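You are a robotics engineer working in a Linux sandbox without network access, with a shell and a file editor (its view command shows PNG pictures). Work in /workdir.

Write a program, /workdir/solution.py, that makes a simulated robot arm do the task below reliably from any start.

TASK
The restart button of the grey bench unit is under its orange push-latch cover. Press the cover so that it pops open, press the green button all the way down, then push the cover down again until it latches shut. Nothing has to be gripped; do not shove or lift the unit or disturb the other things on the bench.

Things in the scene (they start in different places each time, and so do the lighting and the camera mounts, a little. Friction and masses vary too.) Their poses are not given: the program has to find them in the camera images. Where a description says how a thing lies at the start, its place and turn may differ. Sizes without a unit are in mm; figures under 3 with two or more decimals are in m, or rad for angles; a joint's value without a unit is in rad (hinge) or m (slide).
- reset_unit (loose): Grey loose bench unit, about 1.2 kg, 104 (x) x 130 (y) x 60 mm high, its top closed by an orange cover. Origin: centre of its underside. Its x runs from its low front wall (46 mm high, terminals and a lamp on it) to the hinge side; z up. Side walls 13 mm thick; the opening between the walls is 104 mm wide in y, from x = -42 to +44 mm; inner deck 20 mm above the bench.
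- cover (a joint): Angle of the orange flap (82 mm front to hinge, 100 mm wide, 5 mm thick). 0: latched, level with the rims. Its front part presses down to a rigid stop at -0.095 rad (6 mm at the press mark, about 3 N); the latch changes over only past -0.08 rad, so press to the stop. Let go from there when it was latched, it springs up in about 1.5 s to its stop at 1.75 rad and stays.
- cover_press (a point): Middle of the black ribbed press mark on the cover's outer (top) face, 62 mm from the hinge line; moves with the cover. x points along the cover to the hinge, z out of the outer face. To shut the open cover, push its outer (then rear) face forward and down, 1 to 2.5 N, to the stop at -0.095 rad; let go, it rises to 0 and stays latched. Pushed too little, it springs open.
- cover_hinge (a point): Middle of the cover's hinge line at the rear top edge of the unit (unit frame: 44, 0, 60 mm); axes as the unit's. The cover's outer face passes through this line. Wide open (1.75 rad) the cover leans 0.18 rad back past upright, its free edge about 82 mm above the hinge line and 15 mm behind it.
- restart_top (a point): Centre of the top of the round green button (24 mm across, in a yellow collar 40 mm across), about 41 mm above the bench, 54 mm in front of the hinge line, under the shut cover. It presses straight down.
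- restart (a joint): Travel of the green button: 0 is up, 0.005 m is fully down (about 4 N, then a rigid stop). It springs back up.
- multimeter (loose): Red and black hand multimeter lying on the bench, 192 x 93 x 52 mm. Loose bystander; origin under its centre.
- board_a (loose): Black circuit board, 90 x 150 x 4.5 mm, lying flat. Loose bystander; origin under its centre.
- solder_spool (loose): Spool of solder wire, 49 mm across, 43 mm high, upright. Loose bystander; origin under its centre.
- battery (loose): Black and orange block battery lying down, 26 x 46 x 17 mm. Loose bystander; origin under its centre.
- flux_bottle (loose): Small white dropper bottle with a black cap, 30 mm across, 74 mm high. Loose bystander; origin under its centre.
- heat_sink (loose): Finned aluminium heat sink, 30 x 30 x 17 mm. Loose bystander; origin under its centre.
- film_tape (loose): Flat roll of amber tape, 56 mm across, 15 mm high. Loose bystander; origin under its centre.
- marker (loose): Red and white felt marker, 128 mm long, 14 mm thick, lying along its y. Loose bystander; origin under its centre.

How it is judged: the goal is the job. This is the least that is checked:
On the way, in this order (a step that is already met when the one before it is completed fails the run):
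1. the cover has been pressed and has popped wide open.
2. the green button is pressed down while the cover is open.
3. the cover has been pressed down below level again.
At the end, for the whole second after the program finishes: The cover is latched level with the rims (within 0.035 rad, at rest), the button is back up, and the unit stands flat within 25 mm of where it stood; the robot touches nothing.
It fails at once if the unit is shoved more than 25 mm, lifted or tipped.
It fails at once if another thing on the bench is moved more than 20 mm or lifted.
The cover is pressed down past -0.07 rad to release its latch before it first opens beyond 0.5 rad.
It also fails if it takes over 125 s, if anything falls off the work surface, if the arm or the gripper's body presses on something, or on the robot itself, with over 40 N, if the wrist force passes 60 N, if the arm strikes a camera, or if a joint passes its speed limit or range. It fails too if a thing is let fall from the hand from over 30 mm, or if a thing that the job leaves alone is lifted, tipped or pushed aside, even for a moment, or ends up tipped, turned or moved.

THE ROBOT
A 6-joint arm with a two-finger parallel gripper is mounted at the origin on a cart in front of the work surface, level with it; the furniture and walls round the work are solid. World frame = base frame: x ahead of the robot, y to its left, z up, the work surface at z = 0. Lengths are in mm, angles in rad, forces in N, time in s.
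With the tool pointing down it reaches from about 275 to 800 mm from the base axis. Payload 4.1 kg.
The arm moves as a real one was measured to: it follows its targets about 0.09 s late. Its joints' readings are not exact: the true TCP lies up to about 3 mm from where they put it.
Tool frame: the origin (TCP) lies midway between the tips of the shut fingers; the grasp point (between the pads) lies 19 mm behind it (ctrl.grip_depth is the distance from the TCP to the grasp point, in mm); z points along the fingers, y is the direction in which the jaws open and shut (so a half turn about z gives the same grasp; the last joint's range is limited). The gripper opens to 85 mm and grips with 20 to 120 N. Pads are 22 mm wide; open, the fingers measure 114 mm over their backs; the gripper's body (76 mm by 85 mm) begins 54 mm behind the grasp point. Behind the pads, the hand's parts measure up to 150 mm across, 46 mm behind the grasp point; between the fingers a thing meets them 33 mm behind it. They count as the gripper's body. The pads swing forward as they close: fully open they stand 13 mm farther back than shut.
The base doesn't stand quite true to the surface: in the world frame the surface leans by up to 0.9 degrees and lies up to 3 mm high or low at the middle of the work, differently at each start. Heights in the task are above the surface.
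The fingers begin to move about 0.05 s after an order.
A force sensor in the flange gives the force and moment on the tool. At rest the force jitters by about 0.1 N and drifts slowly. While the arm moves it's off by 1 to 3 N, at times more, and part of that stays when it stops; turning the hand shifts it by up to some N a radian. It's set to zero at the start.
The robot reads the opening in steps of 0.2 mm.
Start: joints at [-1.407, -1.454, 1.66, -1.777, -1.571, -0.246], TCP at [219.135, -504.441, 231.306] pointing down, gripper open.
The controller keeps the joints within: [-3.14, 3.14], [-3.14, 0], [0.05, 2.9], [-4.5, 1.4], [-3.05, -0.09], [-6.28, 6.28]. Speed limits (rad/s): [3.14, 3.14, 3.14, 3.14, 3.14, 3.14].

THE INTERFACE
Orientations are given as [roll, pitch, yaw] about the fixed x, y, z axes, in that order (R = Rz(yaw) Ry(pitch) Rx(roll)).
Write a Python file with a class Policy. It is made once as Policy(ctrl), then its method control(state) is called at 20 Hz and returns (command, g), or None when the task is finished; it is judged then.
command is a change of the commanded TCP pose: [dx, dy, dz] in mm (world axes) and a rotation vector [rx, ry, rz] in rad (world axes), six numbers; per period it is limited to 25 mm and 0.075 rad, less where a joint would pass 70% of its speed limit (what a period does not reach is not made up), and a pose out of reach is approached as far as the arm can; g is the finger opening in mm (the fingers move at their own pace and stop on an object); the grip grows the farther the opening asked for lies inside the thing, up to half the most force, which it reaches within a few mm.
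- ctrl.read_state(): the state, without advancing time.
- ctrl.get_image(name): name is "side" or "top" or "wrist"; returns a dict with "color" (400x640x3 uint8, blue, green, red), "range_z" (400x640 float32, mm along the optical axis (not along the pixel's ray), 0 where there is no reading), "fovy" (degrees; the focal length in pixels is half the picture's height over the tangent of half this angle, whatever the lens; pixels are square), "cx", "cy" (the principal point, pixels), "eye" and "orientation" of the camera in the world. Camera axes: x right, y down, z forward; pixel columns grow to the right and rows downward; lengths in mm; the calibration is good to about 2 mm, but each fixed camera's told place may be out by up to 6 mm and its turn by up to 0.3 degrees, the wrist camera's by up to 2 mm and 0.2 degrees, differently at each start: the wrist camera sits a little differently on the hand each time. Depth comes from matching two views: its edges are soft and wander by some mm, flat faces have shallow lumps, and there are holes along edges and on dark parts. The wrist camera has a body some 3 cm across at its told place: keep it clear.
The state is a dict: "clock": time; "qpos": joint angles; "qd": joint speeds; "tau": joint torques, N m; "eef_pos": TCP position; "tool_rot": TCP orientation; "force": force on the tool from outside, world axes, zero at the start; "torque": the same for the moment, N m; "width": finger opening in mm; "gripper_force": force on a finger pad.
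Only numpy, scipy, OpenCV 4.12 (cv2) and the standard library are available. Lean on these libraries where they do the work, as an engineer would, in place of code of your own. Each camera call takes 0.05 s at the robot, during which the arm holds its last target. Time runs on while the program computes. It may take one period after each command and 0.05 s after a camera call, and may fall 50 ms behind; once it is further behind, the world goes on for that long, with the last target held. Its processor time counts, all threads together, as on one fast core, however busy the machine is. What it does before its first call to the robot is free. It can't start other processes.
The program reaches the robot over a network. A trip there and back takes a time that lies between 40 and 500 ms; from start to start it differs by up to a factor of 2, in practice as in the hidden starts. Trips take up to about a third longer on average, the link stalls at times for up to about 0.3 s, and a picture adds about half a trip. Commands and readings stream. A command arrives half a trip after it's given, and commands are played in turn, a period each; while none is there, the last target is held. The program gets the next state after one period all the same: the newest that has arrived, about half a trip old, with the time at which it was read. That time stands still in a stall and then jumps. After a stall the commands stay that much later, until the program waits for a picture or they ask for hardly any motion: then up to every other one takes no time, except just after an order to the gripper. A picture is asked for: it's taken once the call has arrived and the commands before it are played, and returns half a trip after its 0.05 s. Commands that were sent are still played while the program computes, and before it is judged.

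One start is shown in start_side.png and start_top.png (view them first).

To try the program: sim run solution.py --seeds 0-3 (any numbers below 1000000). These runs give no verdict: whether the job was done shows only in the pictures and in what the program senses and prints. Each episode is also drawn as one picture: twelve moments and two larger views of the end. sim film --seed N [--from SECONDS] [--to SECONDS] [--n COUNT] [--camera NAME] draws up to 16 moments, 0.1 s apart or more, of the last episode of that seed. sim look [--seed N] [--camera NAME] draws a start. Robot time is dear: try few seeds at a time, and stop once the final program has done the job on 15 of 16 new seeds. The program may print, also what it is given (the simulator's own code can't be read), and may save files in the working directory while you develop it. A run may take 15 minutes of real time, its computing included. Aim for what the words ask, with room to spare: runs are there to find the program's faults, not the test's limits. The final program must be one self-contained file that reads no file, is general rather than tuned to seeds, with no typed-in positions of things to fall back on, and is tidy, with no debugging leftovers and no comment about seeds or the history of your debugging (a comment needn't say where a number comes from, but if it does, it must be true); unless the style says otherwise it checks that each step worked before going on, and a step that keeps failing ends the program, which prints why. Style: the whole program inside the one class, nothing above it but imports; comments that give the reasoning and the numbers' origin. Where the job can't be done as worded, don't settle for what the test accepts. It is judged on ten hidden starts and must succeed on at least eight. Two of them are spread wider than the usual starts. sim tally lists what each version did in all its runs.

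View /workdir/start_side.png

View /workdir/start_top.png

```bash
cd /workdir; ls -la; sim --help; sim run --help; sim look --help; sim film --help; nproc; python3 -V
```

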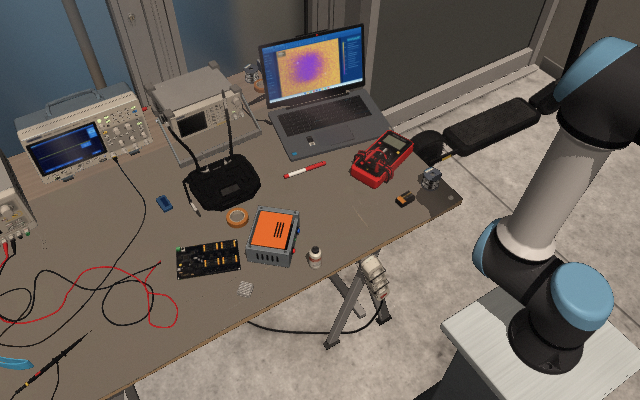

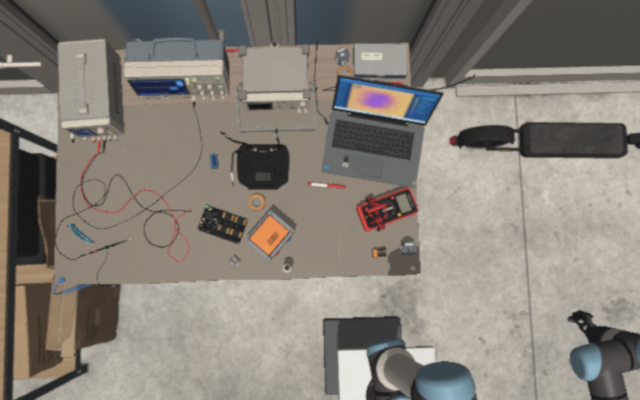

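```text
total 696
drwxr-xr-x  3 agent agent   4096 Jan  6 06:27 .
drwxr-xr-x 23 root  root    4096 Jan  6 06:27 ..
drwxr-xr-x  2 agent agent   4096 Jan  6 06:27 pics
-rw-r--r--  1 agent agent 416252 Jan  1  1970 start_side.png
-rw-r--r--  1 agent agent 280491 Jan  1  1970 start_top.png
usage: sim [-h] {run,look,film,tally} ...

positional arguments:
  {run,look,film,tally}

options:
  -h, --help            show this help message and exit
usage: sim run [-h] [--seeds SEEDS] [--film] program

positional arguments:
  program

options:
  -h, --help     show this help message and exit
  --seeds SEEDS
  --film
usage: sim look [-h] [--seed SEED] [--camera CAMERA]

options:
  -h, --help       show this help message and exit
  --seed SEED
  --camera CAMERA
usage: sim film [-h] [--seed SEED] [--from START] [--to STOP] [--n N]
                [--camera CAMERA]

options:
  -h, --help       show this help message and exit
  --seed SEED
  --from START
  --to STOP
  --n N
  --camera CAMERA
4
Python 3.13.15
```

```bash
cd /workdir; for s in 1 2 3 4 5 6 7 8 9 10 11 12; do sim look --seed $s --camera top; done; ls pics
cat > cap.py <<'E'
import numpy as np, pickle, time
class Policy:
    def __init__(s,ctrl):
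        s.c=ctrl
        st=ctrl.read_state(); print(st, [a for a in dir(ctrl) if not a.startswith('_')], ctrl.grip_depth)
        d={}
        for n in ('top','side','wrist'):
            d[n]=ctrl.get_image(n); print(n,{k:v for k,v in d[n].items() if k not in('color','range_z')}, ctrl.read_state()['clock'])
        d['st']=st
        pickle.dump(d,open('/workdir/cap_%d.pkl'%(time.time()*10%1e6),'wb'))
    def control(s,st):
        return None
E
sim run cap.py --seeds 0-1; ls
```

```text
picture: /workdir/pics/look_1.png
picture: /workdir/pics/look_2.png
picture: /workdir/pics/look_3.png
picture: /workdir/pics/look_4.png
picture: /workdir/pics/look_5.png
picture: /workdir/pics/look_6.png
picture: /workdir/pics/look_7.png
picture: /workdir/pics/look_8.png
picture: /workdir/pics/look_9.png
picture: /workdir/pics/look_10.png
picture: /workdir/pics/look_11.png
picture: /workdir/pics/look_12.png
look_1.png
look_10.png
look_11.png
look_12.png
look_2.png
look_3.png
look_4.png
look_5.png
look_6.png
look_7.png
look_8.png
look_9.png
seed 0: ran (3.47 s)
  peaks (forces smoothed over 0.04 s; joint_speed as a share of its limit): {'wrist_N': 0.03, 'joint_speed': 0.0}
  printed:
    {'clock': 0.0, 'qpos': array([-1.40712 , -1.453512,  1.660032, -1.777296, -1.5708  , -0.246132]), 'qd': array([ 6.18349213e-04, -5.93291513e-04, -1.81789500e-03, -7.02691741e-04,
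           -1.37683455e-03, -4.49484111e-05]), 'tau': array([-1.52742849e-01, -2.76049078e+01, -2.27120452e+01, -2.53100219e+00,
           -5.15453967e-03,  2.09324018e-03]), 'eef_pos': array([ 219.12313494, -504.43269606,  231.29665076]), 'tool_rot': array([-3.14159126e+00,  2.06091810e-05, -1.16098800e+00]), 'force': array([0., 0., 0.]), 'torque': array([-7.81701398e-05, -1.09987884e-03,  6.65328149e-04]), 'gripper_force': 0.0, 'width': 85.34} ['MotionError', 'get_image', 'grip_depth', 'read_state'] 18.700000000000003
    top {'fovy': 44.178051375001424, 'cx': 308.1755244612074, 'cy': 211.38591807311036, 'eye': array([ 455.50409299,  264.293515  , 1625.33455947]), 'orientation': array([-3.04988953,  0.00681941, -1.56812653])} 0.4917
    side {'fovy': 41.83709900263058, 'cx': 306.51732344212905, 'cy': 194.5434144588573, 'eye': array([-174.11718715,  689.66112353, 1062.44828486]), 'orientation': array([-2.42211823,  0.01890132, -2.12505759])} 1.2
    wrist {'fovy': 64.10514152960869, 'cx': 319.16041958113914, 'cy': 198.4189291207009, 'eye': array([ 235.92305648, -578.51981917,  373.28661038]), 'orientation': array([ 2.83925126e+00, -7.55667545e-04, -2.73206451e+00])} 1.975
seed 1: ran (3.75 s)
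  peaks (forces smoothed over 0.04 s; joint_speed as a share of its limit): {'wrist_N': 0.02, 'joint_speed': 0.0}
  printed:
    {'clock': 0.0, 'qpos': array([-1.407096, -1.453488,  1.660008, -1.777308, -1.5708  , -0.246096]), 'qd': array([-0.00032429,  0.00049679, -0.00196408,  0.00022671,  0.00185509,
            0.00148496]), 'tau': array([ 3.40857760e-01, -2.78854132e+01, -2.26667506e+01, -2.51848034e+00,
            2.25783148e-02,  4.90955748e-03]), 'eef_pos': array([ 219.13742681, -504.4406684 ,  231.29665703]), 'tool_rot': array([ 3.14159112e+00,  8.97078027e-06, -1.16100000e+00]), 'force': array([0., 0., 0.]), 'torque': array([0.01274822, 0.00849832, 0.00480367]), 'gripper_force': 0.0, 'width': 85.34} ['MotionError', 'get_image', 'grip_depth', 'read_state'] 18.700000000000003
    top {'fovy': 44.178051375001424, 'cx': 308.1755244612074, 'cy': 211.38591807311036, 'eye': array([ 474.9638704 ,  268.50210591, 1619.44489402]), 'orientation': array([-3.08272175, -0.00467862, -1.59002038])} 0.5417
    side {'fovy': 41.83709900263058, 'cx': 306.51732344212905, 'cy': 194.5434144588573, 'eye': array([-143.34580879,  704.39759719, 1087.82466664]), 'orientation': array([-2.44838977, -0.0030378 , -2.14254198])} 1.2167
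    wrist {'fovy': 64.10514152960869, 'cx': 319.16041958113914, 'cy': 198.4189291207009, 'eye': array([ 235.92429947, -578.51947194,  373.28723969]), 'orientation': array([ 2.83925144e+00, -7.55851687e-04, -2.73206451e+00])} 2.1917
2 run
cap.py
cap_169371.pkl
cap_169382.pkl
pics
start_side.png
start_top.png
```

```bash
cd /workdir; cat > m.py <<'E'
import cv2,numpy as np,pickle,glob
from scipy.spatial.transform import Rotation as Ro
ims=[cv2.imread(f'pics/look_{i}.png') for i in range(1,13)]
print(ims[0].shape)
ims=[cv2.resize(i[60:310,100:450],None,fx=1.4,fy=1.4) for i in ims]
cv2.imwrite('m.png',np.vstack([np.hstack(ims[i:i+4]) for i in (0,4,8)]))
for f in sorted(glob.glob('cap_*pkl')):
    d=pickle.load(open(f,'rb'))
    st=d['st'];R=Ro.from_euler('xyz',st['tool_rot']).as_matrix();w=d['wrist']
    print(R.T@(w['eye']-st['eef_pos']), (R.T@Ro.from_euler('xyz',w['orientation']).as_matrix()).round(3))
out=[]
for n in ('top','side','wrist'):
    im=d[n];f=200/np.tan(np.radians(im['fovy'])/2);v,u=np.mgrid[:400,:640];z=im['range_z']
    P=np.dstack([(u-im['cx'])/f*z,(v-im['cy'])/f*z,z])@Ro.from_euler('xyz',im['orientation']).as_matrix().T+im['eye']
    h=cv2.applyColorMap(np.clip((P[...,2]+20)*1.5,0,255).astype('uint8'),cv2.COLORMAP_JET);h[z==0]=0
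    out.append(np.hstack([im['color'],h]))
cv2.imwrite('d.png',np.vstack(out))
E
python3 m.py
```

View /workdir/m.png

View /workdir/d.png

```text
(400, 640, 3)
[  74.63222046   14.1179289  -141.99123052] [[-0.    -0.955 -0.298]
 [ 1.    -0.     0.001]
 [-0.001 -0.298  0.955]]
[  74.6432283    14.10975569 -141.9915176 ] [[-0.    -0.955 -0.298]
 [ 1.    -0.     0.001]
 [-0.001 -0.298  0.955]]
```

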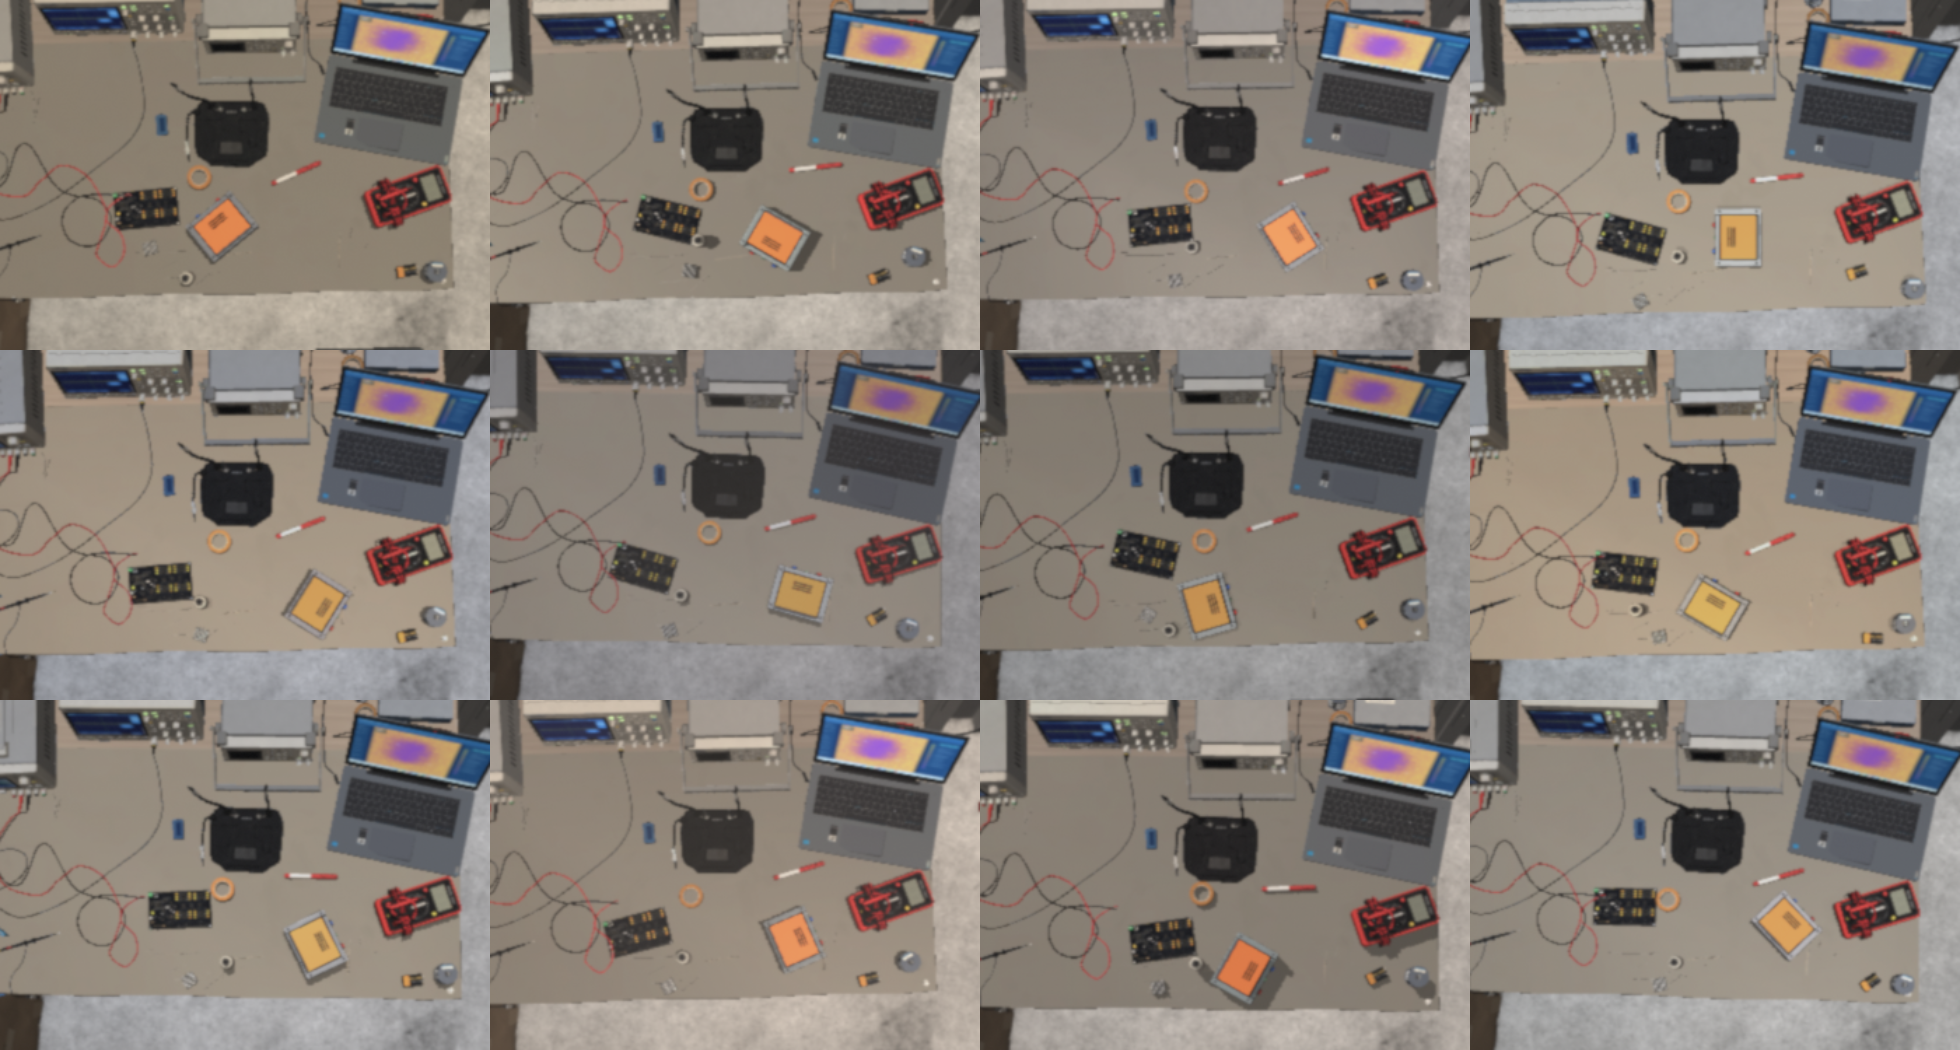

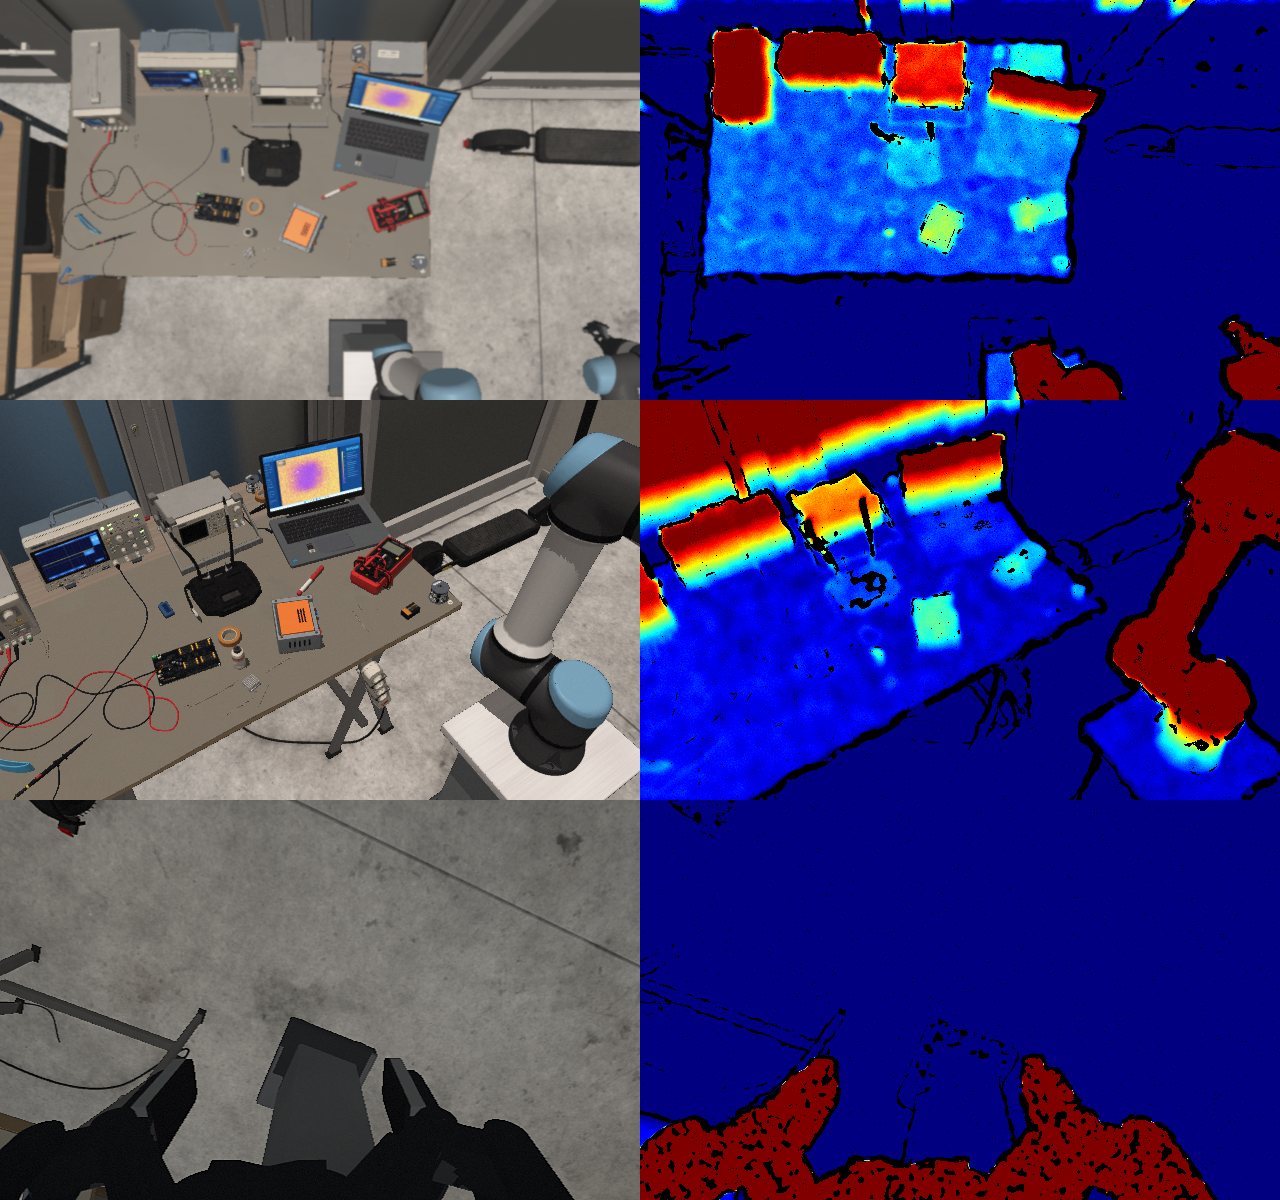

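```bash
cd /workdir; mkdir -p dbg; mv cap_*.pkl dbg/; cat > probe.py <<'E'
import cv2, pickle, time
import numpy as np
from scipy.spatial.transform import Rotation
class Policy:
    def __init__(s,ctrl):
        s.ctrl=ctrl; s.state=ctrl.read_state()
        s.pos=np.array(s.state['eef_pos']); s.rot=Rotation.from_euler('xyz',s.state['tool_rot'])
        s.yaw=s.state['tool_rot'][2]
        s.job=s.run(); s.log=[]; s.ims=[]; s.tag=''
    def control(s,st):
        s.state=st
        s.log.append((s.tag,st,s.pos.copy()))
        c=next(s.job,None)
        if c is None:
            pickle.dump((s.log,s.ims),open('/workdir/dbg/probe_%d.pkl'%(time.time()*10%1e6),'wb')); return None
        return c,0.0
    def step(s,p,yaw):
        r=Rotation.from_euler('xyz',[np.pi,0,yaw])
        c=np.r_[p-s.pos,(r*s.rot.inv()).as_rotvec()]
        s.pos,s.rot,s.yaw=np.array(p,float),r,yaw
        return c
    def move(s,p,yaw=None,v=200):
        yaw=s.yaw if yaw is None else yaw
        p0,y0=s.pos.copy(),s.yaw
        n=int(20*max(0.4,1.57*np.linalg.norm(p-p0)/v,1.57*abs(yaw-y0)/1.0))
        for i in range(1,n+1):
            a=(1-np.cos(np.pi*i/n))/2
            yield s.step(p0+a*(p-p0),y0+a*(yaw-y0))
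    def wait(s,t):
        for i in range(int(t*20)): yield np.zeros(6)
    def img(s,n):
        im=s.ctrl.get_image(n); s.ims.append((n,im,s.ctrl.read_state())); return im
    def rays(s,im):
        f=200/np.tan(np.radians(im['fovy'])/2);v,u=np.mgrid[:400,:640]
        return np.dstack([(u-im['cx'])/f,(v-im['cy'])/f,np.ones(u.shape)])@Rotation.from_euler('xyz',im['orientation']).as_matrix().T
    def find(s,im,z=None):
        hsv=cv2.cvtColor(im['color'],cv2.COLOR_BGR2HSV); rays=s.rays(im)
        m=cv2.inRange(hsv,(5,105,90),(28,255,255))
        best=None
        for c in cv2.findContours(m,cv2.RETR_EXTERNAL,cv2.CHAIN_APPROX_NONE)[0]:
            if cv2.contourArea(c)<300: continue
            f=np.zeros_like(m); cv2.fillConvexPoly(f,cv2.convexHull(c),1); f=f>0
            ok=f&(im['range_z']>0)
            if ok.sum()<50: continue
            h=np.median(im['eye'][2]+rays[ok][:,2]*im['range_z'][ok])
            if not 30<h<100: continue
            r=rays[f]; P=im['eye']+r*(((z or h)-im['eye'][2])/r[:,2:])
            ce,sz,an=cv2.minAreaRect(P[:,:2].astype('f4'))
            an=np.radians(an)+(np.pi/2 if sz[0]>sz[1] else 0)
            err=abs(min(sz)-82)+abs(max(sz)-100)
            x=np.array([np.cos(an),np.sin(an)]); y=np.array([-x[1],x[0]])
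            a=(P[:,:2]-ce)@x; b=(P[:,:2]-ce)@y; V=hsv[...,2][f]
            d=V[(abs(a-21)<10)&(abs(b)<18)].mean()-V[(abs(a+21)<10)&(abs(b)<18)].mean()
            if d<0: x=-x
            print(np.round(ce,1),np.round(sz,1),round(h,1),x,d)
            if best is None or err<best[0]: best=(err,np.r_[ce,h],np.r_[x,0])
        return best[1:]
    def run(s):
        c,x=s.find(s.img('top'),60)
        yaw=np.arctan2(-x[1],-x[0])
        yield from s.move(np.r_[c[:2]+x[:2]*55,190]*[1,1,0]+[0,0,230],yaw,300)
        yield from s.wait(1); s.find(s.img('wrist'))
        yield from s.move(np.r_[c[:2]+x[:2]*55,170])
        yield from s.wait(1)
        c,x=s.find(s.img('wrist'))
        yaw=s.yaw+(np.arctan2(-x[1],-x[0])-s.yaw+np.pi)%(2*np.pi)-np.pi
        m=c-21*x
        yield from s.move(m+[0,0,40],yaw)
        yield from s.move(m+[0,0,6],yaw,60)
        s.tag='press'
        yield from s.wait(1.5)
        f0=s.state['force'][2]
        while s.state['force'][2]-f0<8 and s.pos[2]>m[2]-14:
            yield s.step(np.r_[s.pos[:2],max(s.pos[2]-0.06,min(s.pos[2],s.state['eef_pos'][2]-0.5))],s.yaw)
            if s.state['clock']>50: break
        yield from s.wait(1.5)
        s.tag='up'
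        yield from s.move(m+[0,0,10],v=40)
        yield from s.move(m+[0,0,110]-x*15,v=150)
        yield from s.wait(2); s.img('wrist'); s.img('side')
        yield from s.move(c+x*20+[0,0,125]); yield from s.wait(1); s.img('wrist')
E
sim run probe.py --seeds 0; ls dbg pics
```

```text
seed 0: ran (60.34 s, 0.08 s of it while the program computed)
  peaks (forces smoothed over 0.04 s; joint_speed as a share of its limit): {'wrist_N': 6.93, 'joint_speed': 0.33}
  printed:
    [549.5 300.2] [ 86.6 104.1] 69.2 [0.39066874 0.92053133] 44.03730158730161
    [548.2 303.1] [ 82.  101.3] 64.2 [0.37358929 0.92759422] 22.39941512396267
    [547.9 303. ] [ 81.4 100.6] 64.3 [0.37470882 0.92714255] 30.458439263424467
seed 0 drawn, picture: /workdir/pics/film_3_0.png
1 run
dbg:
cap_169371.pkl
cap_169382.pkl
probe_171026.pkl

pics:
film_3_0.png
look_1.png
look_10.png
look_11.png
look_12.png
look_2.png
look_3.png
look_4.png
look_5.png
look_6.png
look_7.png
look_8.png
look_9.png
```

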